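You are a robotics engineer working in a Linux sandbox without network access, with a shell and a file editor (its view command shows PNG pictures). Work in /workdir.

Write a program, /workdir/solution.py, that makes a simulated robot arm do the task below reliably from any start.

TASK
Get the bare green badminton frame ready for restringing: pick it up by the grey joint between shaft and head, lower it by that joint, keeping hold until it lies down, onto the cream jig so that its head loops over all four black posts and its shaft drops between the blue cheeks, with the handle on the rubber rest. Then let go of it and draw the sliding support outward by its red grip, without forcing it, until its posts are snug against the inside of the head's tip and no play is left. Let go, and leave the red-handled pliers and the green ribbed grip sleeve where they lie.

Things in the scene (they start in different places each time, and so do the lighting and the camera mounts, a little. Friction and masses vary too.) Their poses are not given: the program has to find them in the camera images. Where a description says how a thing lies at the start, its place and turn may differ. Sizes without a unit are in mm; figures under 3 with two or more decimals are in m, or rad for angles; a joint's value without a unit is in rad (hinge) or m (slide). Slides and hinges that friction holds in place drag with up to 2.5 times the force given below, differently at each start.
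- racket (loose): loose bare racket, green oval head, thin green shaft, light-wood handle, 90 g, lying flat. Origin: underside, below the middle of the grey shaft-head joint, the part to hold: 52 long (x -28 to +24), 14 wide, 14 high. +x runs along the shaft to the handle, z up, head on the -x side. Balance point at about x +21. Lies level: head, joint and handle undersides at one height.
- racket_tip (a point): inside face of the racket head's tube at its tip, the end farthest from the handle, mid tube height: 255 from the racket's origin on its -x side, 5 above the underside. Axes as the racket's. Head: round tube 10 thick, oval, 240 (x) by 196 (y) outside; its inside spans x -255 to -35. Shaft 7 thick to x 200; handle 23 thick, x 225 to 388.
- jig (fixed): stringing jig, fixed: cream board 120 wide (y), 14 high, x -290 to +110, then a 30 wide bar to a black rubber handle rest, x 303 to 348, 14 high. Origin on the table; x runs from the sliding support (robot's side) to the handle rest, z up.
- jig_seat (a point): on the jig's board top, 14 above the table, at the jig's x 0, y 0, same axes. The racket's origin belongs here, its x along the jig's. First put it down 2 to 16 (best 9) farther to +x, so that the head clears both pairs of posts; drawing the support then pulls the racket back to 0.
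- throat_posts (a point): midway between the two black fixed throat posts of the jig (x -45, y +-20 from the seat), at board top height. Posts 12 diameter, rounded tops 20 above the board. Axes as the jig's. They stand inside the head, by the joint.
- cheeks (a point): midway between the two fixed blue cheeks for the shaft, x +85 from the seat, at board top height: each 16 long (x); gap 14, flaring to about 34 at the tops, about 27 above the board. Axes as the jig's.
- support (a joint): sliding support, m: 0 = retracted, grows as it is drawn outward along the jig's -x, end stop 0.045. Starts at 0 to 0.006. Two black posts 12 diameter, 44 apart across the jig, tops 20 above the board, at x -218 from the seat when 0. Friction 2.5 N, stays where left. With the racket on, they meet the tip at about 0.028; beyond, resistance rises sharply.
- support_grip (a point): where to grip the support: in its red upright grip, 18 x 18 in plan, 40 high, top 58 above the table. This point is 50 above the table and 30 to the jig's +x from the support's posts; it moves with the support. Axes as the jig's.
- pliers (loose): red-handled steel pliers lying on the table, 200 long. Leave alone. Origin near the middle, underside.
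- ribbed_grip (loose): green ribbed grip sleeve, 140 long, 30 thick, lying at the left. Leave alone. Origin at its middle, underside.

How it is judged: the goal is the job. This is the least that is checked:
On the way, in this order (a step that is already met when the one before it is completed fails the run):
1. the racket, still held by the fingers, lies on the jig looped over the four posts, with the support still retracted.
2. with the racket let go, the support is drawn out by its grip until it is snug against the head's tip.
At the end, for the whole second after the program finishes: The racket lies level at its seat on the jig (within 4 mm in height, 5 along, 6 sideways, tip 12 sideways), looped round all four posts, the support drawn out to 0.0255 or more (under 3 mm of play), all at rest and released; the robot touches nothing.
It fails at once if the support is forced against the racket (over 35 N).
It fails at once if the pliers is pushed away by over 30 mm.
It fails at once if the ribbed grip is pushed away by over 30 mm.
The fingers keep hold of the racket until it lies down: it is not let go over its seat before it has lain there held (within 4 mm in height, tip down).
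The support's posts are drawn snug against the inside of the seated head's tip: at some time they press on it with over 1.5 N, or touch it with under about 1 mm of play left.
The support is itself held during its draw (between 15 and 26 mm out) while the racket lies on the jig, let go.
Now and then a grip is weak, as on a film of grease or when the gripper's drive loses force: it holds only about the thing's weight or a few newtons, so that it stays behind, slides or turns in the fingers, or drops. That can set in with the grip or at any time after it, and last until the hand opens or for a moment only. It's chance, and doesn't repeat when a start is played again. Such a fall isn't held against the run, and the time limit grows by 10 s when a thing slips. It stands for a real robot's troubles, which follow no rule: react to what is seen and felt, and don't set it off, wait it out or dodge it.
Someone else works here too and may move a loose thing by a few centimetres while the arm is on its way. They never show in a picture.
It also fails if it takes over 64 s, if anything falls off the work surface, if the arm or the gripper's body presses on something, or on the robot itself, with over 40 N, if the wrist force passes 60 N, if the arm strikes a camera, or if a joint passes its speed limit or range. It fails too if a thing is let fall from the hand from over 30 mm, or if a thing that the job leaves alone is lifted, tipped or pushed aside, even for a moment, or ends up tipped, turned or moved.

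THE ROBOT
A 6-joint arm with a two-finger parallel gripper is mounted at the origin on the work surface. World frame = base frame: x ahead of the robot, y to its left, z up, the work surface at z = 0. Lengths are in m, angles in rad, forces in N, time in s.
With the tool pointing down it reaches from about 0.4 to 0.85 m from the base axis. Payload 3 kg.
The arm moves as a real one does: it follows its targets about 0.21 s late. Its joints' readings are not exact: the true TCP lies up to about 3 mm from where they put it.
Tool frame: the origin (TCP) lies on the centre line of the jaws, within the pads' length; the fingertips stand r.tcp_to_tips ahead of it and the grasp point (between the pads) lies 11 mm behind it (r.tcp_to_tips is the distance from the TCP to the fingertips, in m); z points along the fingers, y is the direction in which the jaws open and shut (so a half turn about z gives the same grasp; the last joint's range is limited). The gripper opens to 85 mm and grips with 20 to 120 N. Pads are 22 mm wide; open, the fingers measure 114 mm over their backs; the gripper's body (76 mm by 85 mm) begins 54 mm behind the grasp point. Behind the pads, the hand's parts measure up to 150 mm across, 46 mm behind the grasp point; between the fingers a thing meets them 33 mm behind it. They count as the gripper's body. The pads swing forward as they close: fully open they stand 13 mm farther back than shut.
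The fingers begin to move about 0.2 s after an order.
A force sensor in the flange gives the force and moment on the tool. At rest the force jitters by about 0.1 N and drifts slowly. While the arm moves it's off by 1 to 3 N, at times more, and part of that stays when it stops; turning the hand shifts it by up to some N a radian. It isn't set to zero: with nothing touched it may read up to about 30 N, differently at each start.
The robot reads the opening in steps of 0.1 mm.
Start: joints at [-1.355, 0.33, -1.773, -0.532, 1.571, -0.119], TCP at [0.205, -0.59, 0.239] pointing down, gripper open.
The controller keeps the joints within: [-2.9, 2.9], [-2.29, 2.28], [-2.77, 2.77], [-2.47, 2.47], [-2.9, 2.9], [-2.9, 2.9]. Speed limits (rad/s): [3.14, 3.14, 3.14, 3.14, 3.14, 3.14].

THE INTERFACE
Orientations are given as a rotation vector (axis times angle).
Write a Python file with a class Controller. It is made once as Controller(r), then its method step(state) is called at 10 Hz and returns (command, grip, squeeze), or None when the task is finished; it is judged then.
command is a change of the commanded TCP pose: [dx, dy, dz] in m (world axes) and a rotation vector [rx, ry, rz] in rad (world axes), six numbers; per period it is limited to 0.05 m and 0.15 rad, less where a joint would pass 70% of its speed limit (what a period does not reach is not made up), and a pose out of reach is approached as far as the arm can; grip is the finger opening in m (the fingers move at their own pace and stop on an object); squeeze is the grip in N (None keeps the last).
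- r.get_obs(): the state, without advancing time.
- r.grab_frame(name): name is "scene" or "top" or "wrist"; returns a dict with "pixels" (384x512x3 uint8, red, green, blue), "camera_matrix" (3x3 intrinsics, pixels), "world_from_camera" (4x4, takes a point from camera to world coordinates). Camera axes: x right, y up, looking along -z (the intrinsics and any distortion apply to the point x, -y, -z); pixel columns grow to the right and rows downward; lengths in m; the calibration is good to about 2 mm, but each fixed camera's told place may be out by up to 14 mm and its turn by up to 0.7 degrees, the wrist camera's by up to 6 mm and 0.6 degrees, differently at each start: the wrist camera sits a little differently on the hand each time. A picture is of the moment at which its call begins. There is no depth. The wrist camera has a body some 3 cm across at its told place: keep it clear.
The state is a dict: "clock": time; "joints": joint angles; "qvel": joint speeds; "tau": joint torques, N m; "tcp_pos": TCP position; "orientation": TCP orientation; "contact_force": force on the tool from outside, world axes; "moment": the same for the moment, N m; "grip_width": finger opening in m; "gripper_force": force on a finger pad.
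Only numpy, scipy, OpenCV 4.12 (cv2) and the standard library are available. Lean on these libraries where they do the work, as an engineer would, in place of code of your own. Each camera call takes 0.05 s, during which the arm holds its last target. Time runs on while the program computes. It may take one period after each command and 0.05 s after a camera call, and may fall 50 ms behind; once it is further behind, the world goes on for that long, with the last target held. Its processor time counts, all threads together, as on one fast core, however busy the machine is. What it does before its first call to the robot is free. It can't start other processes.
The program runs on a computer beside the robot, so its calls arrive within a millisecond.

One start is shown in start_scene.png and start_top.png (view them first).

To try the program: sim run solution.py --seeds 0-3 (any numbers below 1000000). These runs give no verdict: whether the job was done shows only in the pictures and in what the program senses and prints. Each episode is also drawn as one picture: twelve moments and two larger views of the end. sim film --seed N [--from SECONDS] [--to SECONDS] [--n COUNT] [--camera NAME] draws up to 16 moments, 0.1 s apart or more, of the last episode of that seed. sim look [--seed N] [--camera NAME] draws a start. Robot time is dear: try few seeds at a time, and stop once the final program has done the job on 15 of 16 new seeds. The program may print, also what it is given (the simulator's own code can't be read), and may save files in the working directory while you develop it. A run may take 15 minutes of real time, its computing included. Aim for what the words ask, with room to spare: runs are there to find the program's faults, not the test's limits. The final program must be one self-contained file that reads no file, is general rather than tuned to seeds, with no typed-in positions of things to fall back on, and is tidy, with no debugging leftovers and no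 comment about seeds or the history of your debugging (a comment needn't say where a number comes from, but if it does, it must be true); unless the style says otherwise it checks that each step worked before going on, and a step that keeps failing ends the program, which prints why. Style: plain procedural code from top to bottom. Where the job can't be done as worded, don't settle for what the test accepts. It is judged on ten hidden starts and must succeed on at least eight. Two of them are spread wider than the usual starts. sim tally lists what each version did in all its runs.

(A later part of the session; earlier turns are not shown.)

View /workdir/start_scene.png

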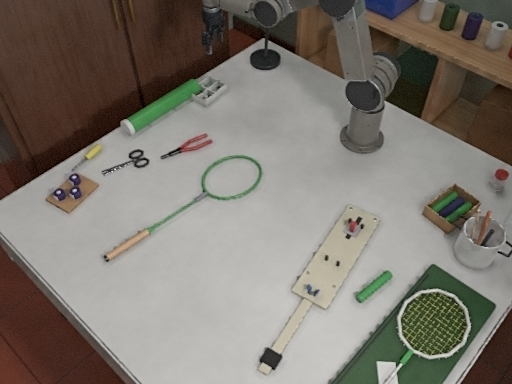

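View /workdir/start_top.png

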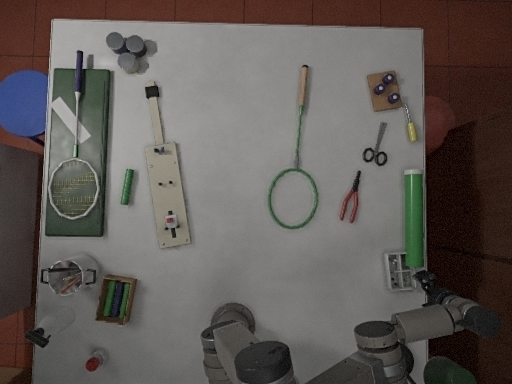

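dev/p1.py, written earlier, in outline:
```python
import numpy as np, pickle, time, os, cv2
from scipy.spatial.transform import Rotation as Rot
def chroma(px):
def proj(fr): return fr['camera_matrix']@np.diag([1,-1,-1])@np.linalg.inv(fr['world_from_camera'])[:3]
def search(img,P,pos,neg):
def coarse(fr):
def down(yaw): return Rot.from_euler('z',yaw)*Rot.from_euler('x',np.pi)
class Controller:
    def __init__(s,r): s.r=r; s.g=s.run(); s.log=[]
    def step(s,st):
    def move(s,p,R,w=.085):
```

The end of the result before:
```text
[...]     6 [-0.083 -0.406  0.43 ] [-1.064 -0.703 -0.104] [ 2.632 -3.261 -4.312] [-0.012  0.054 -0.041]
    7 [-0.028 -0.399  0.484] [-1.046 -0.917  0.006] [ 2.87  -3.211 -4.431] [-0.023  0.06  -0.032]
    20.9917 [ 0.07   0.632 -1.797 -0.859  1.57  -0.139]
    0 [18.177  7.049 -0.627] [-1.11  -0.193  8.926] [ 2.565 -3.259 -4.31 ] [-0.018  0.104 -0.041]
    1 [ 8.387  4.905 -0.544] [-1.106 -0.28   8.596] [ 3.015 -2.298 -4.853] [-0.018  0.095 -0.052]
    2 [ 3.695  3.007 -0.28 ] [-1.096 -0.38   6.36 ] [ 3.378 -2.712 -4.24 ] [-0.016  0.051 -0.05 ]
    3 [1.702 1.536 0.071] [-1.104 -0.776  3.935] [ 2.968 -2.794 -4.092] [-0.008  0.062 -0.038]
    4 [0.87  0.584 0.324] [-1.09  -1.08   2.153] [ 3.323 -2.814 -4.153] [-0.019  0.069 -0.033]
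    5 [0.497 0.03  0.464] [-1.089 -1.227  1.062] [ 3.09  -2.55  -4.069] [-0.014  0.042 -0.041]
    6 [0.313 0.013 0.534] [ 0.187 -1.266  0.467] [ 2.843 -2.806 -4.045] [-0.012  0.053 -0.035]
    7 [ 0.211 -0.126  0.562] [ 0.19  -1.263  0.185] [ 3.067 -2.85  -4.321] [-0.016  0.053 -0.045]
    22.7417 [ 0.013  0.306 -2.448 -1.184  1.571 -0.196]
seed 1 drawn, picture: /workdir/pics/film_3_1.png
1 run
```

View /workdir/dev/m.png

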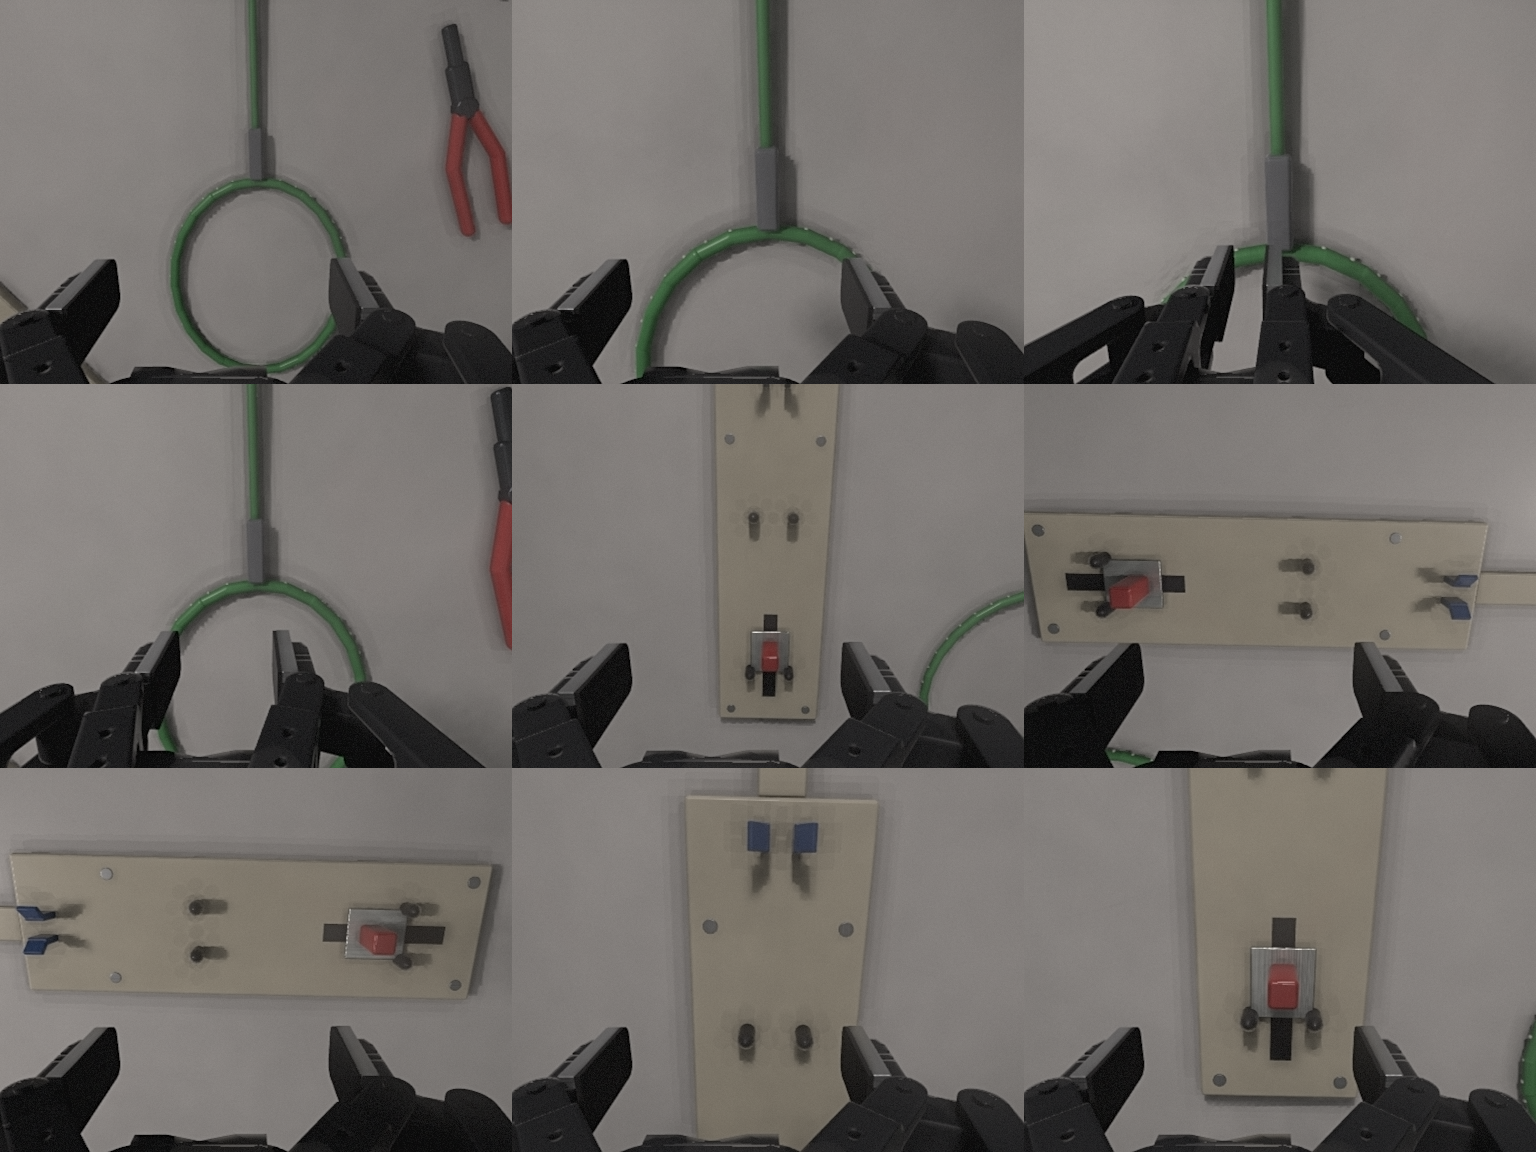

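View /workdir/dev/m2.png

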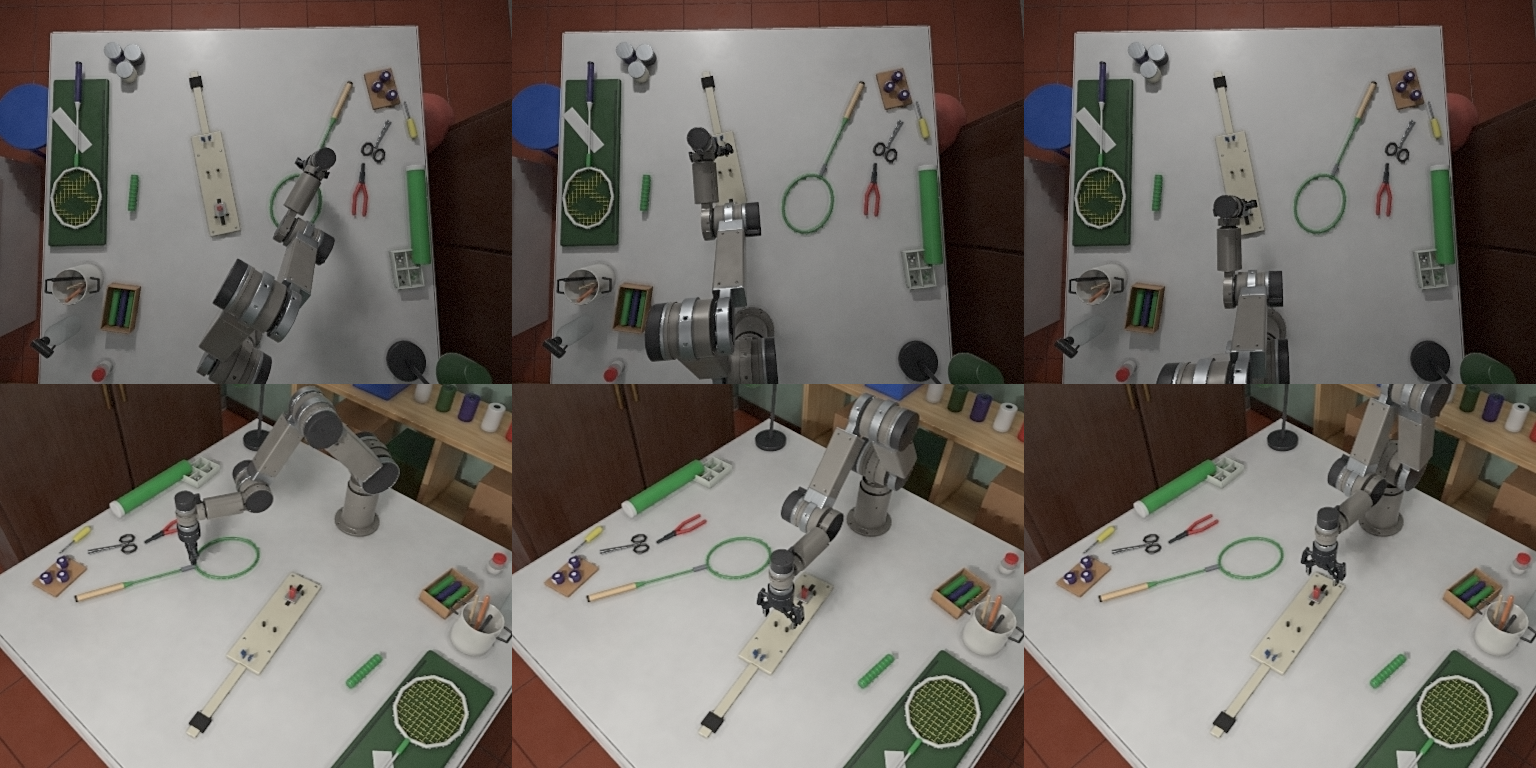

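```bash
cd /workdir; cat > dev/z.py <<'E'
import cv2,numpy as np,pickle,glob,sys
sys.path.insert(0,'dev')
from p1 import *
rk,jg,log=pickle.load(open(glob.glob('dev/p1_*.pkl')[0],'rb'))
w=log[1][1]['wrist']['pixels'][...,::-1]
up=lambda a:cv2.resize(a,(512,384),interpolation=cv2.INTER_NEAREST)
br=lambda a:np.clip(a*1.7,0,255).astype(np.uint8)
gr=lambda a,k:cv2.cvtColor(np.clip(a*k+60,0,255).astype(np.uint8),cv2.COLOR_GRAY2BGR)
r1=[up(br(w[245:305,70:150])),up(br(w[245:305,300:380])),up(br(log[8][1]['wrist']['pixels'][0:90,160:280,::-1]))]
r2=[gr(chroma(log[i][1][n]['pixels'])[1],1000) for i,n in((5,'wrist'),(6,'wrist'),(2,'scene'))]
r3=[gr(chroma(log[i][1][n]['pixels'])[0],400) for i,n in((1,'wrist'),(1,'top'),(1,'scene'))]
cv2.imwrite('dev/m.png',np.vstack([np.hstack(r) for r in(r1,r2,r3)]))
for i in range(10): print(i,np.round(coarse(log[i][1]['top']),3).tolist(),np.round(coarse(log[i][1]['scene']),3).tolist())
E
python3 dev/z.py
```

View /workdir/dev/m.png

```text
0 [[0.7, 0.595, -0.27, -0.471], [0.592, 0.645, 0.12, 0.209]] [[0.706, 0.625, -0.275, -0.471], [0.662, 0.665, 0.11, 0.209]]
1 [[0.375, 0.6, -0.275, -0.471], [0.589, 0.645, 0.12, 0.209]] [[0.704, 0.625, -0.275, -0.471], [0.665, 0.665, 0.11, 0.209]]
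2 [[0.423, 0.6, -0.275, -0.471], [0.586, 0.645, 0.12, 0.209]] [[0.657, 0.625, -0.275, -0.471], [0.667, 0.665, 0.11, 0.209]]
3 [[0.432, 0.6, -0.275, -0.471], [0.58, 0.645, 0.12, 0.209]] [[0.663, 0.625, -0.275, -0.471], [0.663, 0.665, 0.11, 0.209]]
4 [[0.407, 0.6, -0.275, -0.471], [0.583, 0.645, 0.12, 0.209]] [[0.705, 0.625, -0.275, -0.471], [0.665, 0.665, 0.11, 0.209]]
5 [[0.698, 0.595, -0.27, -0.471], [0.498, 0.645, 0.12, 0.209]] [[0.711, 0.625, -0.275, -0.471], [0.672, 0.665, 0.11, 0.209]]
6 [[0.698, 0.595, -0.27, -0.471], [0.491, 0.645, 0.12, 0.157]] [[0.704, 0.625, -0.275, -0.471], [0.665, 0.665, 0.11, 0.209]]
7 [[0.698, 0.595, -0.27, -0.471], [0.475, 0.645, 0.12, 0.157]] [[0.706, 0.625, -0.275, -0.471], [0.663, 0.665, 0.11, 0.209]]
8 [[0.696, 0.595, -0.27, -0.471], [0.363, 0.655, 0.12, 0.209]] [[0.711, 0.625, -0.275, -0.471], [0.575, 0.67, 0.11, 0.157]]
9 [[0.695, 0.595, -0.27, -0.471], [0.51, 0.65, 0.12, 0.157]] [[0.704, 0.625, -0.275, -0.471], [0.674, 0.665, 0.11, 0.209]]
```

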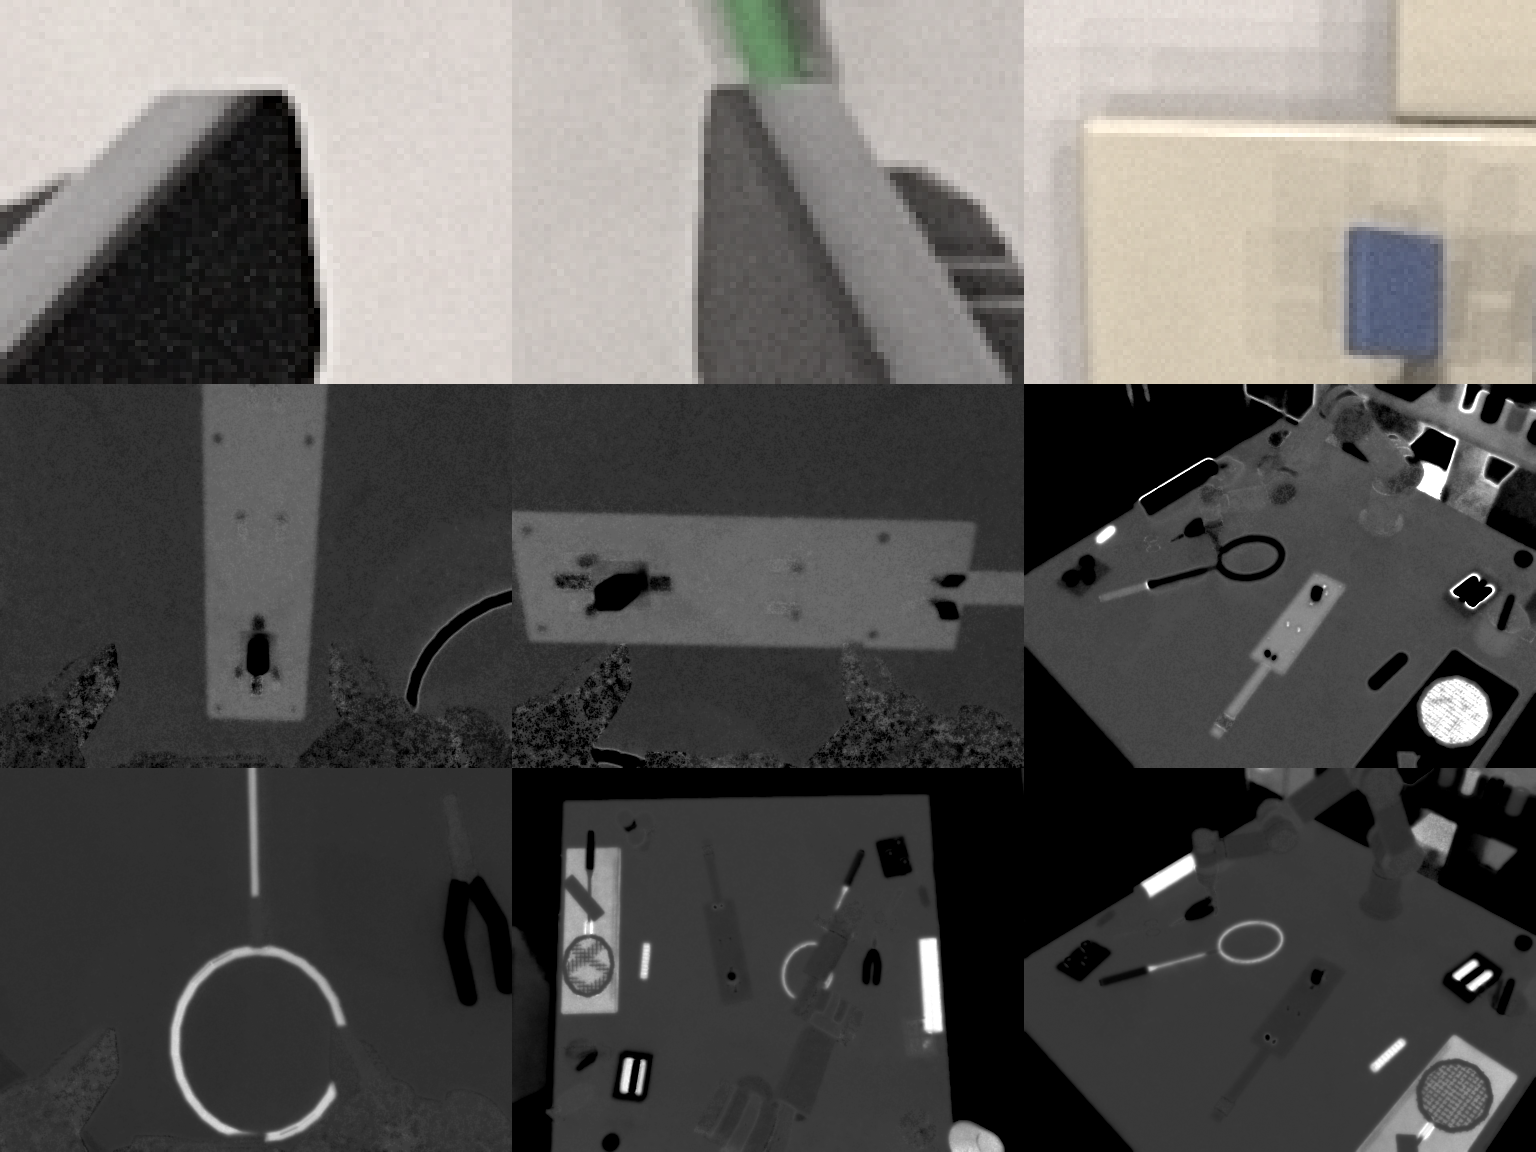

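```bash
cd /workdir; cat > dev/vis.py <<'E'
from types import SimpleNamespace

import cv2
import numpy as np
from scipy import ndimage
from scipy.optimize import least_squares
from scipy.spatial.transform import Rotation

cv2.setNumThreads(1)

# Racket, in its own frame (m).
HEAD_CENTRE_X = -0.145
HEAD_RADII = (0.115, 0.093)     # of the tube's centre line
HEAD_Z, SHAFT_Z = 0.005, 0.007
TIP_X = -0.255

# Jig, in its own frame (m).
BOARD_X, BOARD_Y, BOARD_TOP = (-0.290, 0.110), 0.060, 0.014
GRIP_X, GRIP_HALF, GRIP_Z = -0.188, 0.009, (0.018, 0.058)


# ---------------------------------------------------------------- poses (4x4)

def pose(x=0.0, y=0.0, z=0.0, rx=0.0, ry=0.0, rz=0.0):
    """Pose from a position and a rotation vector."""
    out = np.eye(4)
    out[:3, :3] = cv2.Rodrigues(np.array([rx, ry, rz], float))[0]
    out[:3, 3] = x, y, z
    return out


def turn_of(frame):
    return Rotation.from_matrix(frame[:3, :3]).as_rotvec()


def yaw_of(frame):
    return np.arctan2(frame[1, 0], frame[0, 0])


def tilt_of(frame):
    return np.arccos(min(1.0, abs(frame[2, 2])))


def levelled(frame, z):
    """Upright pose at height z with the frame's place and heading."""
    return pose(frame[0, 3], frame[1, 3], z, rz=yaw_of(frame))


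def relative(base, frame):
    return np.linalg.solve(base, frame)


def transform(frame, points):
    return np.asarray(points) @ frame[:3, :3].T + frame[:3, 3]


# ---------------------------------------------------------------- pictures

def make_view(frame, correction):
    """Camera geometry plus brightness-free maps of the three colours of interest."""
    rgb = cv2.GaussianBlur(frame["pixels"].astype(np.float32), (0, 0), 0.6)
    sample = rgb[48:-48:6, 64:-64:6].reshape(-1, 3)
    sample = sample[sample.sum(1) >= np.percentile(sample.sum(1), 30)] + 1
    table = np.median(sample / sample.mean(1, keepdims=True), axis=0)
    r, g, b = cv2.split(rgb / table)
    light = (r + g + b) / 3 + 20
    return SimpleNamespace(
        lens=frame["camera_matrix"] @ np.diag([1.0, -1.0, -1.0]),
        camera=frame["world_from_camera"] @ correction,
        green=np.clip((g - np.maximum(r, b)) / light / 0.25, 0, 1),
        red=np.clip((r - np.maximum(g, b)) / light / 0.5, 0, 1),
        cream=np.clip((np.minimum(r, g) - b - np.abs(r - g) / 2) / light / 0.1, 0, 1))


def project(view, seen, points):
    """Pixels of a thing's points; seen is the thing's pose in the camera's frame."""
    rays = transform(seen, points) @ view.lens.T
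    return rays[:, :2] / np.maximum(rays[:, 2:], 1e-3)


def head_ring(grow=0.0):
    angle = np.linspace(0, 2 * np.pi, 90, endpoint=False)
    return np.c_[HEAD_CENTRE_X + (HEAD_RADII[0] + grow) * np.cos(angle),
                 (HEAD_RADII[1] + grow) * np.sin(angle), np.full(90, HEAD_Z)]


def row(x0, x1, y=0.0, z=0.0):
    return np.linspace((x0, y, z), (x1, y, z), round((x1 - x0) / 0.005))


def search_table(view, colour, inside, outside):
    """Score and rough pose of a flat shape, coloured at `inside` and not at `outside`."""
    cell, corner, half = 0.005, np.array([-0.1, -0.95]), 80
    grid = np.array([[cell, 0, corner[0]], [0, cell, corner[1]], [0, 0, 0.01], [0, 0, 1]])
    plan = cv2.warpPerspective(colour, view.lens @ np.linalg.inv(view.camera)[:3] @ grid,
                               (290, 380), flags=cv2.WARP_INVERSE_MAP | cv2.INTER_LINEAR)
    plan = cv2.GaussianBlur(plan, (0, 0), 1.0)
    best = (-1.0, None)
    for yaw in np.radians(np.arange(-90, 91, 3)):
        stencil = np.zeros((2 * half + 1, 2 * half + 1), np.float32)
        for points, sign in ((inside, 1), (outside, -1)):
            cells = np.rint(transform(pose(rz=yaw), points) / cell).astype(int) + half
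            np.add.at(stencil, (cells[:, 1], cells[:, 0]), sign / len(points))
        _, score, _, where = cv2.minMaxLoc(cv2.matchTemplate(plan, stencil, cv2.TM_CCORR))
        if score > best[0]:
            best = (score, pose(*(corner + (np.array(where) + half) * cell), rz=yaw))
    return best


def search_racket(view):
    inside = np.r_[head_ring(), row(0.03, 0.22)]
    outside = np.r_[head_ring(0.02), head_ring(-0.02), row(0.03, 0.22, 0.02), row(0.03, 0.22, -0.02)]
    return search_table(view, view.green, inside, outside)


def search_jig(view):
    inside = np.r_[row(-0.28, 0.1, 0.05), row(-0.28, 0.1, -0.05), row(0.11, 0.3)]
    left = np.r_[row(-0.35, -0.3, 0.03), row(-0.3, 0.12, 0.075), row(0.12, 0.3, 0.04)]
    return search_table(view, view.cream, inside, np.r_[left, left * (1, -1, 1)])


def trace(view, colour, seen, points, across, reach, edge):
    """Find a coloured line (or a coloured area's edge) within `reach` of each model point.

    `across` holds the unit pixel directions in which to look. Returns the points for which
    something was found, their directions, and the pixels found.
    """
    pixels = project(view, seen, points)
    depth = max(-np.median(transform(seen, points)[:, 2]), 0.1)
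    span = int(view.lens[0, 0] * (reach + 0.006) / depth) + 3
    steps = np.arange(-span, span + 1)
    probes = (pixels[:, None] + steps[None, :, None] * across[:, None]).astype(np.float32)
    profile = cv2.remap(colour, probes, None, cv2.INTER_LINEAR, borderMode=cv2.BORDER_REPLICATE)
    if edge:
        profile = -5 * ndimage.gaussian_filter1d(profile, 1.8, order=1, mode="nearest")
    index = np.arange(len(points))
    peak = np.argmax(profile * (1 - 0.3 * np.abs(steps) / span), axis=1)
    strength = profile[index, peak]
    excess = profile - strength[:, None] / 2
    runs, _ = ndimage.label(excess >= 0, [[0, 0, 0], [1, 1, 1], [0, 0, 0]])
    run = runs == runs[index, peak][:, None]
    weight = excess * run
    found = pixels + across * (weight @ steps / (weight.sum(1) + 1e-9))[:, None]
    in_picture = np.all((found > 8) & (found < np.array(colour.shape[::-1]) - 8), axis=1)
    good = (strength > 0.3) & ~run[:, 0] & ~run[:, -1] & in_picture
    return points[good], across[good], found[good]


def normals(view, seen, points, tangents):
    """Unit pixel directions square to a curve, to its right when seen from above."""
    along = project(view, seen, points + 0.01 * tangents) - project(view, seen, points)
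    return along[:, ::-1] * (-1, 1) / (np.linalg.norm(along, axis=1, keepdims=True) + 1e-9)


def trace_racket(view, seen, reach):
    """The centre lines of the head's tube and of the shaft."""
    curves = head_ring(), row(0.03, 0.195, z=SHAFT_Z)
    points = np.vstack(curves)
    tangents = np.vstack([np.gradient(curve, axis=0) for curve in curves])
    return trace(view, view.green, seen, points, normals(view, seen, points, tangents), reach, False)


def trace_board(view, seen, reach):
    """The board's outline: a side's lower edge if the camera faces it, else its upper edge."""
    corners = np.array([(BOARD_X[0], -BOARD_Y, 0), (BOARD_X[1], -BOARD_Y, 0),
                        (BOARD_X[1], BOARD_Y, 0), (BOARD_X[0], BOARD_Y, 0)])
    eye = np.linalg.inv(seen)[:3, 3]
    points, tangents = [], []
    for start, end in zip(corners, np.roll(corners, -1, axis=0)):
        side = np.linspace(start, end, 40)[3:-3]
        side[:, 2] = BOARD_TOP if np.cross(end - start, eye - start)[2] > 0 else 0
        side = side[(side[:, 0] < 0) | (np.abs(side[:, 1]) > 0.022)]    # the bar joins here
        points.append(side)
        tangents.append(np.tile(end - start, (len(side), 1)))
    points, tangents = np.vstack(points), np.vstack(tangents)
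    return trace(view, view.cream, seen, points, normals(view, seen, points, tangents), reach, True)


def fit(sights, arrange, spread, reach):
    """Fit unknowns, each expected within its `spread` of 0, to things in pictures.

    sights is a list of (view, tracer); arrange(unknowns) gives each sight's thing in its
    camera's frame. Returns the unknowns and each sight's count of well-matched points.
    """
    spread = np.asarray(spread)

    def misses(scaled):
        return [np.sum((project(view, seen, points) - found) * across, axis=1)
                for (view, _), seen, (points, across, found)
                in zip(sights, arrange(scaled * spread), traces)]

    scaled = np.zeros(len(spread))
    for look, softness in ((reach, 6.0), (reach * 0.6, 3.0), (reach * 0.3, 1.5), (0.002, 1.0)):
        traces = [tracer(view, seen, look)
                  for (view, tracer), seen in zip(sights, arrange(scaled * spread))]
        scaled = least_squares(lambda s: np.concatenate(misses(s) + [s / 2]), scaled,
                               loss="cauchy", f_scale=softness, max_nfev=12, ftol=1e-4).x
    return scaled * spread, [int(np.sum(np.abs(miss) < 1.5)) for miss in misses(scaled)]
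E
cat > dev/t.py <<'E'
import sys,pickle,glob,time
sys.path.insert(0,'dev')
from vis import *
np.set_printoptions(precision=2,suppress=True,linewidth=200)
_,_,log=pickle.load(open(glob.glob('dev/p1_*.pkl')[0],'rb'))
V=lambda i,n,c=np.eye(4):make_view(log[i][1][n],c)
s,J=search_jig(V(0,'top')); s2,Rk=search_racket(V(0,'top'));print(s,s2)
six=lambda T:np.r_[T[:3,3]*1e3,np.degrees(turn_of(T))]
for ids in([5,8,9],[7,8],[6,8],[7,5],[7,8,9],[6,7],[5,6,7,8,9]):
    vs=[V(i,'wrist') for i in ids];t=time.time()
    p,n=fit([(v,trace_board) for v in vs],lambda p:[relative(v.camera@pose(*p[3:]),J@pose(p[0],p[1],rz=p[2])) for v in vs],[.03,.03,.1]+[.004]*3+[.006]*3,.04)
    J2=J@pose(p[0],p[1],rz=p[2]);print(ids,six(J2),six(pose(*p[3:])),n,time.time()-t)
C=pose(*p[3:])
for i in (5,6,7,8,9):
    v=V(i,'wrist',C);seen=relative(v.camera,J2);pts,a,f=trace_board(v,seen,.002);m=((project(v,seen,pts)-f)*a).sum(1);print(i,m.std(),m.mean(),m[::5])
for i in (1,2,3,4):
    v=V(i,'wrist',C)
    for sp in([.03,.03,.02,.1,.1,.1],[.03,.03,1e-5,1e-5,1e-5,.1]):
        p,n=fit([(v,trace_racket)],lambda p:[relative(v.camera,Rk@pose(*p))],sp,.04);R2=Rk@pose(*p);print(i,six(R2),n)
    seen=relative(v.camera,R2);pts,a,f=trace_racket(v,seen,.002);m=((project(v,seen,pts)-f)*a).sum(1);print('  ',m.std(),m.mean(),m[::4])
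for nm in('scene','top'):
    v=V(2,nm)
    p,n=fit([(v,trace_racket),(v,trace_board)],lambda p:[relative(v.camera@pose(*p),o) for o in(R2,J2)],[.01]*3+[.008]*3,.035);print(nm,six(pose(*p)),n);Cs=pose(*p)
    for i in (0,1,3,5):
        v=V(i,nm,Cs);p,n=fit([(v,trace_racket)],lambda p:[relative(v.camera,R2@pose(*p))],[.005,.001,.005,.01,.1,.01],.03);print(i,six(pose(*p)),n)
E
python3 dev/t.py
```

```text
0.5419142246246338 0.4341941475868225
[5, 8, 9] [647.68 104.73   0.     0.     0.    10.57] [ 0.08 -0.98  3.05  0.43  0.1  -0.01] [100, 50, 69] 0.04083704948425293
[7, 8] [649.89 101.28   0.     0.     0.    10.58] [ 3.01  4.4   3.55 -0.52 -0.12 -0.02] [119, 51] 0.030094146728515625
[6, 8] [651.06 101.07   0.     0.     0.    10.64] [ 1.74  3.13  4.04 -0.03 -0.5  -0.05] [93, 52] 0.033046722412109375
[7, 5] [648.86  98.71   0.     0.     0.    10.62] [ 6.04  5.48  3.9  -0.29  0.06  0.05] [119, 100] 0.027449607849121094
[7, 8, 9] [649.7  100.28   0.     0.     0.    10.57] [ 4.28  0.05  3.16  0.44 -0.02 -0.05] [119, 50, 68] 0.04010009765625
[6, 7] [649.85 100.22   0.     0.     0.    10.59] [ 2.36  4.92  3.48 -0.42 -0.25 -0.04] [94, 119] 0.027068376541137695
[5, 6, 7, 8, 9] [649.87 100.24   0.     0.     0.    10.57] [ 4.72  0.57  3.24  0.36  0.06 -0.02] [100, 92, 119, 50, 68] 0.062005043029785156
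5 0.342185699493803 0.07951441666089562 [ 0.21  0.4   0.22  0.09  0.22 -0.05 -0.38  0.12  0.15  0.22  0.32  0.03  0.16  1.    0.44  0.66 -0.21 -0.33 -0.84 -0.68]
6 0.8098781042473202 0.4049981562135533 [ 0.65  0.13  0.72  0.64  0.72  0.94  0.91 -0.03 -0.34 -0.23  0.25  0.31  0.14  0.21  0.9  -0.1   0.54 -0.17 -0.84]
7 0.4224053102970081 0.09871936366060238 [ 0.55  0.38  0.21  0.23 -0.41  0.05  0.58 -0.15 -0.42 -0.11 -0.34  0.09  0.43  0.27  0.35  0.73  0.8   0.18 -0.66  0.85  0.26 -0.04 -1.11 -1.03]
8 1.0818855259618252 0.37560655872531906 [ 2.67  0.79  0.36 -0.41 -0.12 -0.42 -0.08  0.35  0.12  0.31  0.19]
9 1.122990020832522 0.20484178900199762 [ 4.77  0.4   0.08  0.34  0.71  0.38  0.19  0.65 -0.38 -0.22 -0.39  0.07 -0.18 -0.44 -0.04]
1 [ 605.57 -290.45    0.62   -0.22   -0.27  -25.72] [94]
1 [ 605.72 -290.53   -0.     -0.     -0.    -25.69] [94]
   0.7490886604183903 0.28176034205704836 [ 1.58 -0.09  0.02  0.01  0.07  0.11  0.15  0.21  0.32  0.32  2.31  0.23  0.42  0.18  0.22  2.75  0.48  0.08 -0.14 -0.51  0.13  0.1   0.06 -0.03 -0.01]
2 [ 606.04 -290.67    4.2    -0.48    0.01  -25.51] [38]
2 [ 604.89 -289.7     0.      0.      0.    -25.75] [40]
   1.2514423152903322 -0.10061244368611809 [ 2.97 -0.57 -0.17 -0.01 -0.02 -0.09 -0.76 -0.39 -0.04 -0.03  0.04 -0.07]
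3 [ 619.26 -294.13   32.31   25.79   16.31  -28.99] [28]
3 [ 604.68 -289.69    0.     -0.      0.    -25.63] [29]
   1.9467249733269332 -0.6219154507662213 [ 0.43 -7.35 -0.28 -0.33 -0.81  0.19  0.07 -0.09 -0.1 ]
4 [ 605.76 -290.25    2.81    0.31   -1.37  -25.72] [54]
4 [ 605.25 -290.1    -0.     -0.     -0.    -25.68] [53]
   0.6655779205778922 0.14293964076761753 [ 2.03 -0.43 -0.28 -0.37 -0.23 -0.41 -0.38 -0.25 -0.51 -0.3   0.04 -0.    0.09  0.02]
scene [-5.03 -5.2   2.11  0.64 -0.28 -0.05] [114, 121]
0 [-0.21 -0.83 -0.8   0.49 -0.38  0.16] [123]
1 [-0.19 -0.83 -0.81  0.51 -0.32  0.11] [123]
3 [ 0.17 -0.6  -0.54  0.6  -0.22  0.02] [115]
5 [-0.29 -0.65 -0.63  0.53 -0.28  0.07] [123]
top [-20.16  18.41   0.88  -0.27  -1.75   0.13] [71, 119]
0 [ 3.33 -0.13 -4.14 -0.04 -2.67  0.05] [123]
1 [ 3.36  0.16 -2.07  0.02 -6.18  0.31] [65]
3 [ 2.76 -0.28 -4.39  0.09 -3.11 -0.  ] [72]
5 [ 3.3  -0.08 -3.91 -0.05 -2.96  0.08] [123]
```

```bash
cd /workdir; sed -i 's/max_nfev=12, ftol=1e-4/max_nfev=30, ftol=1e-5/' dev/vis.py; cat >> dev/t.py <<'E'
def ov(i,nm,c,T,tr,key):
    v=V(i,nm,c);seen=relative(v.camera,T);pts,a,f=tr(v,seen,.002)
    im=cv2.cvtColor((getattr(v,key)*200).astype(np.uint8),cv2.COLOR_GRAY2BGR);im=cv2.resize(im,None,fx=1.5,fy=1.5)
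    for q,g in zip(project(v,seen,pts),f):
        cv2.line(im,tuple(((q+.5)*1.5).astype(int)),tuple(((q+.5+(g-q)*8)*1.5).astype(int)),(0,0,255),2)
    return im
ims=[ov(8,'wrist',C,J2,trace_board,'cream'),ov(6,'wrist',C,J2,trace_board,'cream'),ov(1,'wrist',C,R2,trace_racket,'green'),ov(2,'wrist',C,R2,trace_racket,'green')]
cv2.imwrite('dev/m.png',np.vstack([np.hstack(ims[:2]),np.hstack(ims[2:])]))
E
python3 dev/t.py
```

View /workdir/dev/m.png

```text
0.5419142246246338 0.4341941475868225
[5, 8, 9] [647.68 104.74   0.     0.     0.    10.57] [ 0.07 -0.98  3.05  0.43  0.1  -0.01] [100, 50, 69] 0.04252743721008301
[7, 8] [649.89 101.28   0.     0.     0.    10.58] [ 3.02  4.4   3.54 -0.52 -0.12 -0.02] [119, 51] 0.031008005142211914
[6, 8] [651.06 101.07   0.     0.     0.    10.64] [ 1.75  3.13  4.04 -0.03 -0.49 -0.05] [93, 52] 0.0363926887512207
[7, 5] [648.86  98.71   0.     0.     0.    10.62] [ 6.04  5.48  3.9  -0.29  0.06  0.05] [119, 100] 0.029755592346191406
[7, 8, 9] [649.7  100.28   0.     0.     0.    10.57] [ 4.28  0.05  3.16  0.44 -0.02 -0.05] [119, 50, 68] 0.04379725456237793
[6, 7] [649.85 100.22   0.     0.     0.    10.59] [ 2.36  4.93  3.48 -0.42 -0.25 -0.04] [94, 119] 0.030690670013427734
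[5, 6, 7, 8, 9] [649.87 100.24   0.     0.     0.    10.57] [ 4.72  0.57  3.24  0.36  0.06 -0.02] [100, 92, 119, 50, 68] 0.06450605392456055
5 0.342185699493803 0.07951441666089562 [ 0.21  0.4   0.22  0.09  0.22 -0.05 -0.38  0.12  0.15  0.22  0.32  0.03  0.16  1.    0.44  0.66 -0.21 -0.33 -0.84 -0.68]
6 0.8098781042473202 0.4049981562135533 [ 0.65  0.13  0.72  0.64  0.72  0.94  0.91 -0.03 -0.34 -0.23  0.25  0.31  0.14  0.21  0.9  -0.1   0.54 -0.17 -0.84]
7 0.4224053102970081 0.09871936366060238 [ 0.55  0.38  0.21  0.23 -0.41  0.05  0.58 -0.15 -0.42 -0.11 -0.34  0.09  0.43  0.27  0.35  0.73  0.8   0.18 -0.66  0.85  0.26 -0.04 -1.11 -1.03]
8 1.0818855259618252 0.37560655872531906 [ 2.67  0.79  0.36 -0.41 -0.12 -0.42 -0.08  0.35  0.12  0.31  0.19]
9 1.122990020832522 0.20484178900199762 [ 4.77  0.4   0.08  0.34  0.71  0.38  0.19  0.65 -0.38 -0.22 -0.39  0.07 -0.18 -0.44 -0.04]
1 [ 605.57 -290.45    0.62   -0.22   -0.27  -25.72] [94]
1 [ 605.72 -290.53   -0.     -0.     -0.    -25.69] [94]
   0.749088660418387 0.28176034205704603 [ 1.58 -0.09  0.02  0.01  0.07  0.11  0.15  0.21  0.32  0.32  2.31  0.23  0.42  0.18  0.22  2.75  0.48  0.08 -0.14 -0.51  0.13  0.1   0.06 -0.03 -0.01]
2 [ 606.04 -290.66    4.18   -0.47    0.01  -25.51] [38]
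2 [ 604.89 -289.7     0.      0.      0.    -25.75] [40]
   1.2514423152903322 -0.10061244368611809 [ 2.97 -0.57 -0.17 -0.01 -0.02 -0.09 -0.76 -0.39 -0.04 -0.03  0.04 -0.07]
3 [ 625.89 -296.91   48.55   30.92   15.44  -29.9 ] [27]
3 [ 604.68 -289.69    0.     -0.      0.    -25.63] [29]
   1.9468609926134264 -0.6215251451070233 [ 0.43 -7.35 -0.27 -0.33 -0.81  0.19  0.07 -0.09 -0.1 ]
4 [ 605.76 -290.25    2.81    0.31   -1.37  -25.72] [54]
4 [ 605.25 -290.1    -0.     -0.     -0.    -25.68] [53]
   0.6655779205778932 0.1429396407676192 [ 2.03 -0.43 -0.28 -0.37 -0.23 -0.41 -0.38 -0.25 -0.51 -0.3   0.04 -0.    0.09  0.02]
scene [-5.03 -5.2   2.11  0.64 -0.28 -0.05] [114, 121]
0 [-0.21 -0.83 -0.8   0.49 -0.38  0.16] [123]
1 [-0.19 -0.83 -0.81  0.51 -0.32  0.11] [123]
3 [ 0.17 -0.61 -0.54  0.6  -0.22  0.02] [115]
5 [-0.29 -0.65 -0.63  0.53 -0.28  0.07] [123]
top [-20.16  18.41   0.88  -0.27  -1.75   0.13] [71, 119]
0 [ 3.33 -0.13 -4.14 -0.04 -2.67  0.05] [123]
1 [ 3.36  0.16 -2.07  0.02 -6.18  0.31] [65]
3 [ 2.76 -0.28 -4.41  0.09 -3.09 -0.  ] [72]
5 [ 3.3  -0.09 -3.92 -0.05 -2.96  0.08] [123]
```

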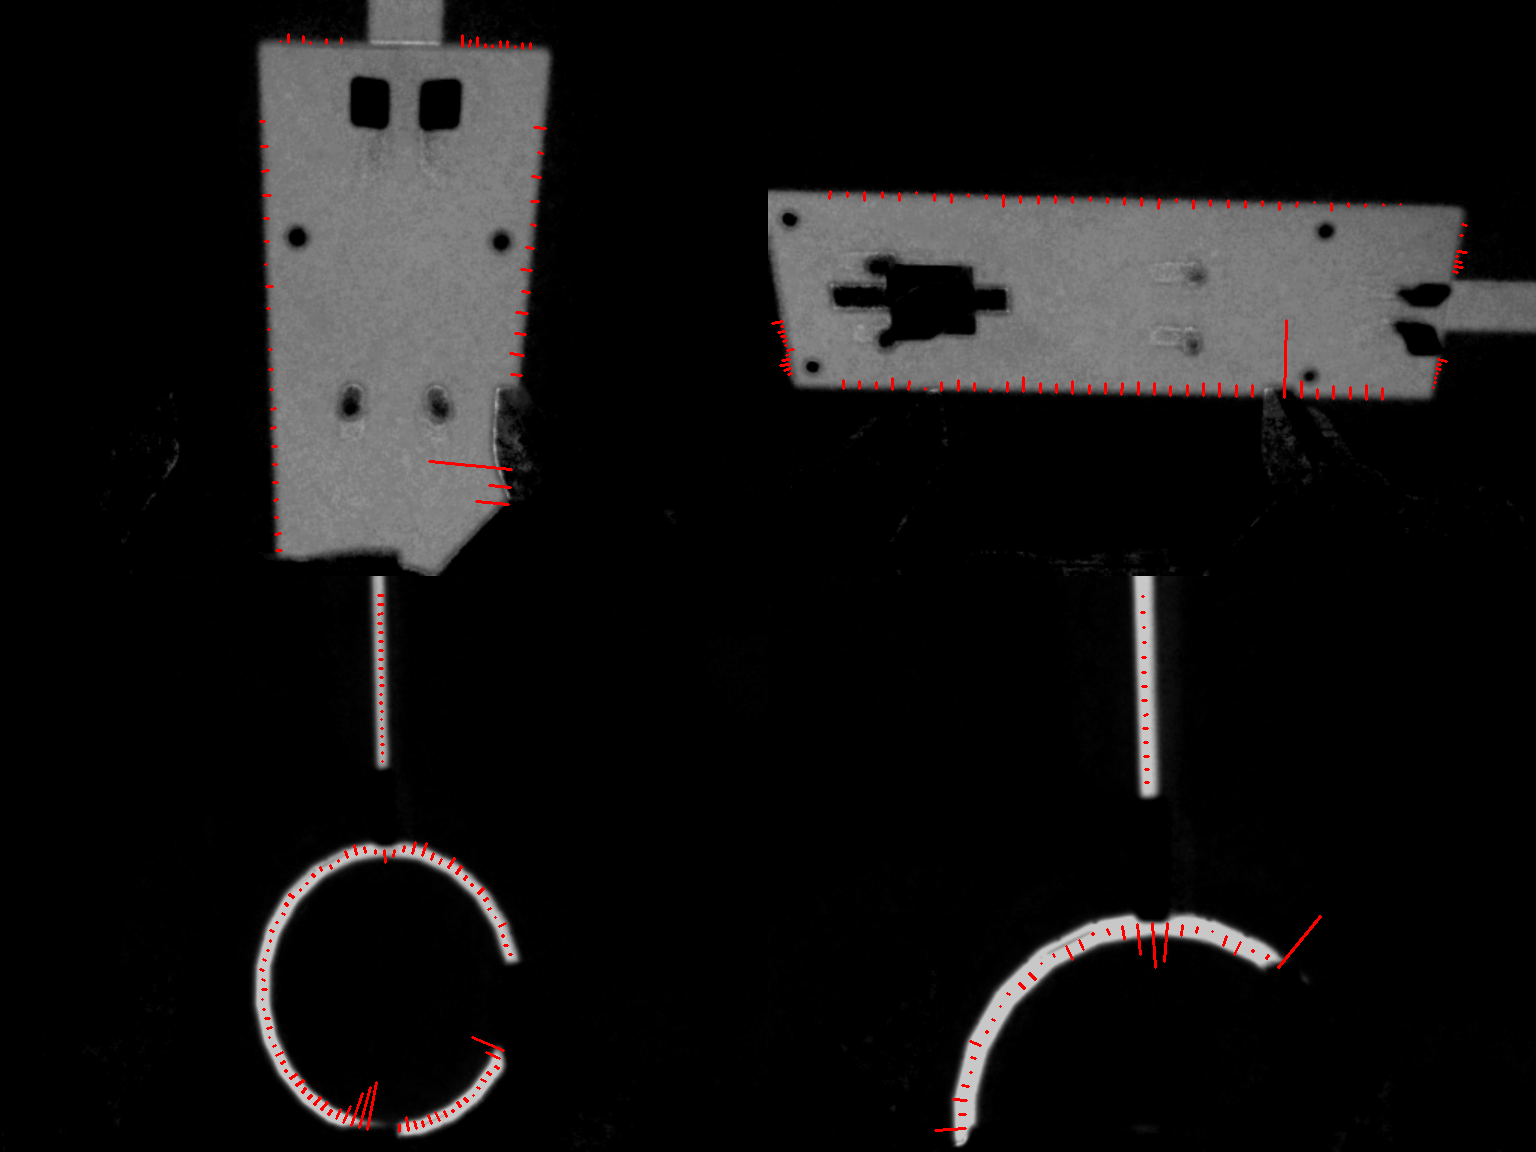

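```bash
cd /workdir; cat > dev/t2.py <<'E'
exec(open('dev/t.py').read().split('for ids in')[0])
J2=pose(.6499,.1002,rz=np.radians(10.57));C=pose(.0047,.0006,.0032,.0063,.001,0);R2=pose(.6053,-.2901,rz=np.radians(-25.7))
def pr(v,seen,pts,k,f):
    q=project(v,seen,pts);c=-v.lens[:2,2];u=(q-c)/v.lens[0,0];return c+(q-c)*(1+f+k*(u*u).sum(1))[:,None]
for ids in([7,8],[6,8],[7,5],[7,8,9],[6,7],[5,6,7,8,9]):
  for kk in(0,1):
    D=[]
    for i in ids:
        v=V(i,'wrist');D.append((v,trace_board(v,relative(v.camera@C,J2),.002)))
    sp=np.array([.03,.03,.1]+[.004]*3+[.006]*3+[.05*kk,.005*kk,.5])
    def res(s):
        p=s*sp
        return np.concatenate([((pr(v,relative(v.camera@pose(*p[3:9]),J2@pose(p[0],p[1],rz=p[2])),a,p[9],p[10])-f)*n).sum(1)-p[11] for v,(a,n,f) in D]+[s/2])
    r=least_squares(res,np.zeros(12),loss='cauchy');p=r.x*sp
    print(ids,kk,p[:2]*1e3,six(pose(*p[3:9])),p[9:]*100,round(r.cost,1))
for nm in('scene','top'):
  for kk in (0,1):
    v=V(0,nm)
    p,n=fit([(v,trace_racket),(v,trace_board)],lambda p:[relative(v.camera@pose(*p),o) for o in(R2,J2)],[.01]*3+[.008]*3,.035)
    D=[(o,t(v,relative(v.camera@pose(*p),o),.002),b) for o,t,b in((R2,trace_racket,0),(J2,trace_board,1))]
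    sp=np.array([.01]*3+[.008]*3+[.05*kk,.005*kk,.5])
    def res(s):
        p=s*sp
        return np.concatenate([((pr(v,relative(v.camera@pose(*p[:6]),o),a,p[6],p[7])-f)*n).sum(1)-p[8]*b for o,(a,n,f),b in D]+[s/2])
    r=least_squares(res,np.zeros(9),loss='cauchy');p=r.x*sp
    print(nm,kk,six(pose(*p[:6])),p[6:]*100,round(r.cost,1))
E
python3 dev/t2.py
```

```text
0.5419142246246338 0.4341941475868225
[7, 8] 0 [-0.03  0.76] [ 3.36  2.45  2.45 -0.09 -0.12 -0.01] [ 0.    0.   51.87] 10.0
[7, 8] 1 [0.19 0.83] [ 3.47  2.2   4.85 -0.08 -0.07  0.  ] [ 0.99  0.23 18.31] 8.6
[6, 8] 0 [0.47 0.72] [ 3.04  1.22  1.68  0.31 -0.21 -0.01] [  0.     0.   101.53] 9.1
[6, 8] 1 [0.57 0.44] [ 3.65  1.85  2.94  0.15 -0.13  0.02] [ 0.74  0.06 77.47] 8.8
[7, 5] 0 [-0.89 -0.9 ] [ 5.78  3.97  3.12 -0.08  0.07  0.05] [ 0.    0.   28.54] 9.7
[7, 5] 1 [-0.82 -0.81] [ 5.7   3.56  4.66 -0.03  0.07  0.05] [ 0.58  0.23 18.76] 9.5
[7, 8, 9] 0 [-0.2   0.14] [ 4.37 -0.05  1.75  0.48 -0.02 -0.01] [ 0.    0.   76.55] 19.7
[7, 8, 9] 1 [-0.34  0.04] [ 4.46 -0.6   0.18  0.59 -0.02 -0.01] [ 0.79 -0.95 58.79] 19.2
[6, 7] 0 [0.04 0.19] [ 2.99  2.23  2.09  0.06 -0.16 -0.02] [ 0.    0.   68.51] 10.5
[6, 7] 1 [0.08 0.18] [ 3.09  1.64  2.09  0.16 -0.14 -0.02] [ 0.66 -0.34 54.24] 10.3
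[5, 6, 7, 8, 9] 0 [-0.06  0.18] [ 4.62  0.38  2.01  0.4   0.05 -0.  ] [ 0.    0.   61.76] 35.4
[5, 6, 7, 8, 9] 1 [-0.02  0.19] [4.62 0.61 2.84 0.35 0.05 0.  ] [-0.23  0.42 69.46] 35.0
scene 0 [ 0.15 -8.29 -2.01  0.74 -0.1  -0.09] [ 0.   0.  15.6] 9.9
scene 1 [ 0.22 -8.37 -5.59  0.74 -0.1  -0.12] [ 9.11 -0.37 17.68] 9.6
top 0 [-5.97 33.19  3.34 -1.01 -1.08 -0.09] [  0.     0.   -10.94] 13.0
top 1 [-6.29 31.46  2.92 -0.93 -1.1  -0.09] [  1.31  -0.09 -10.88] 13.0
```

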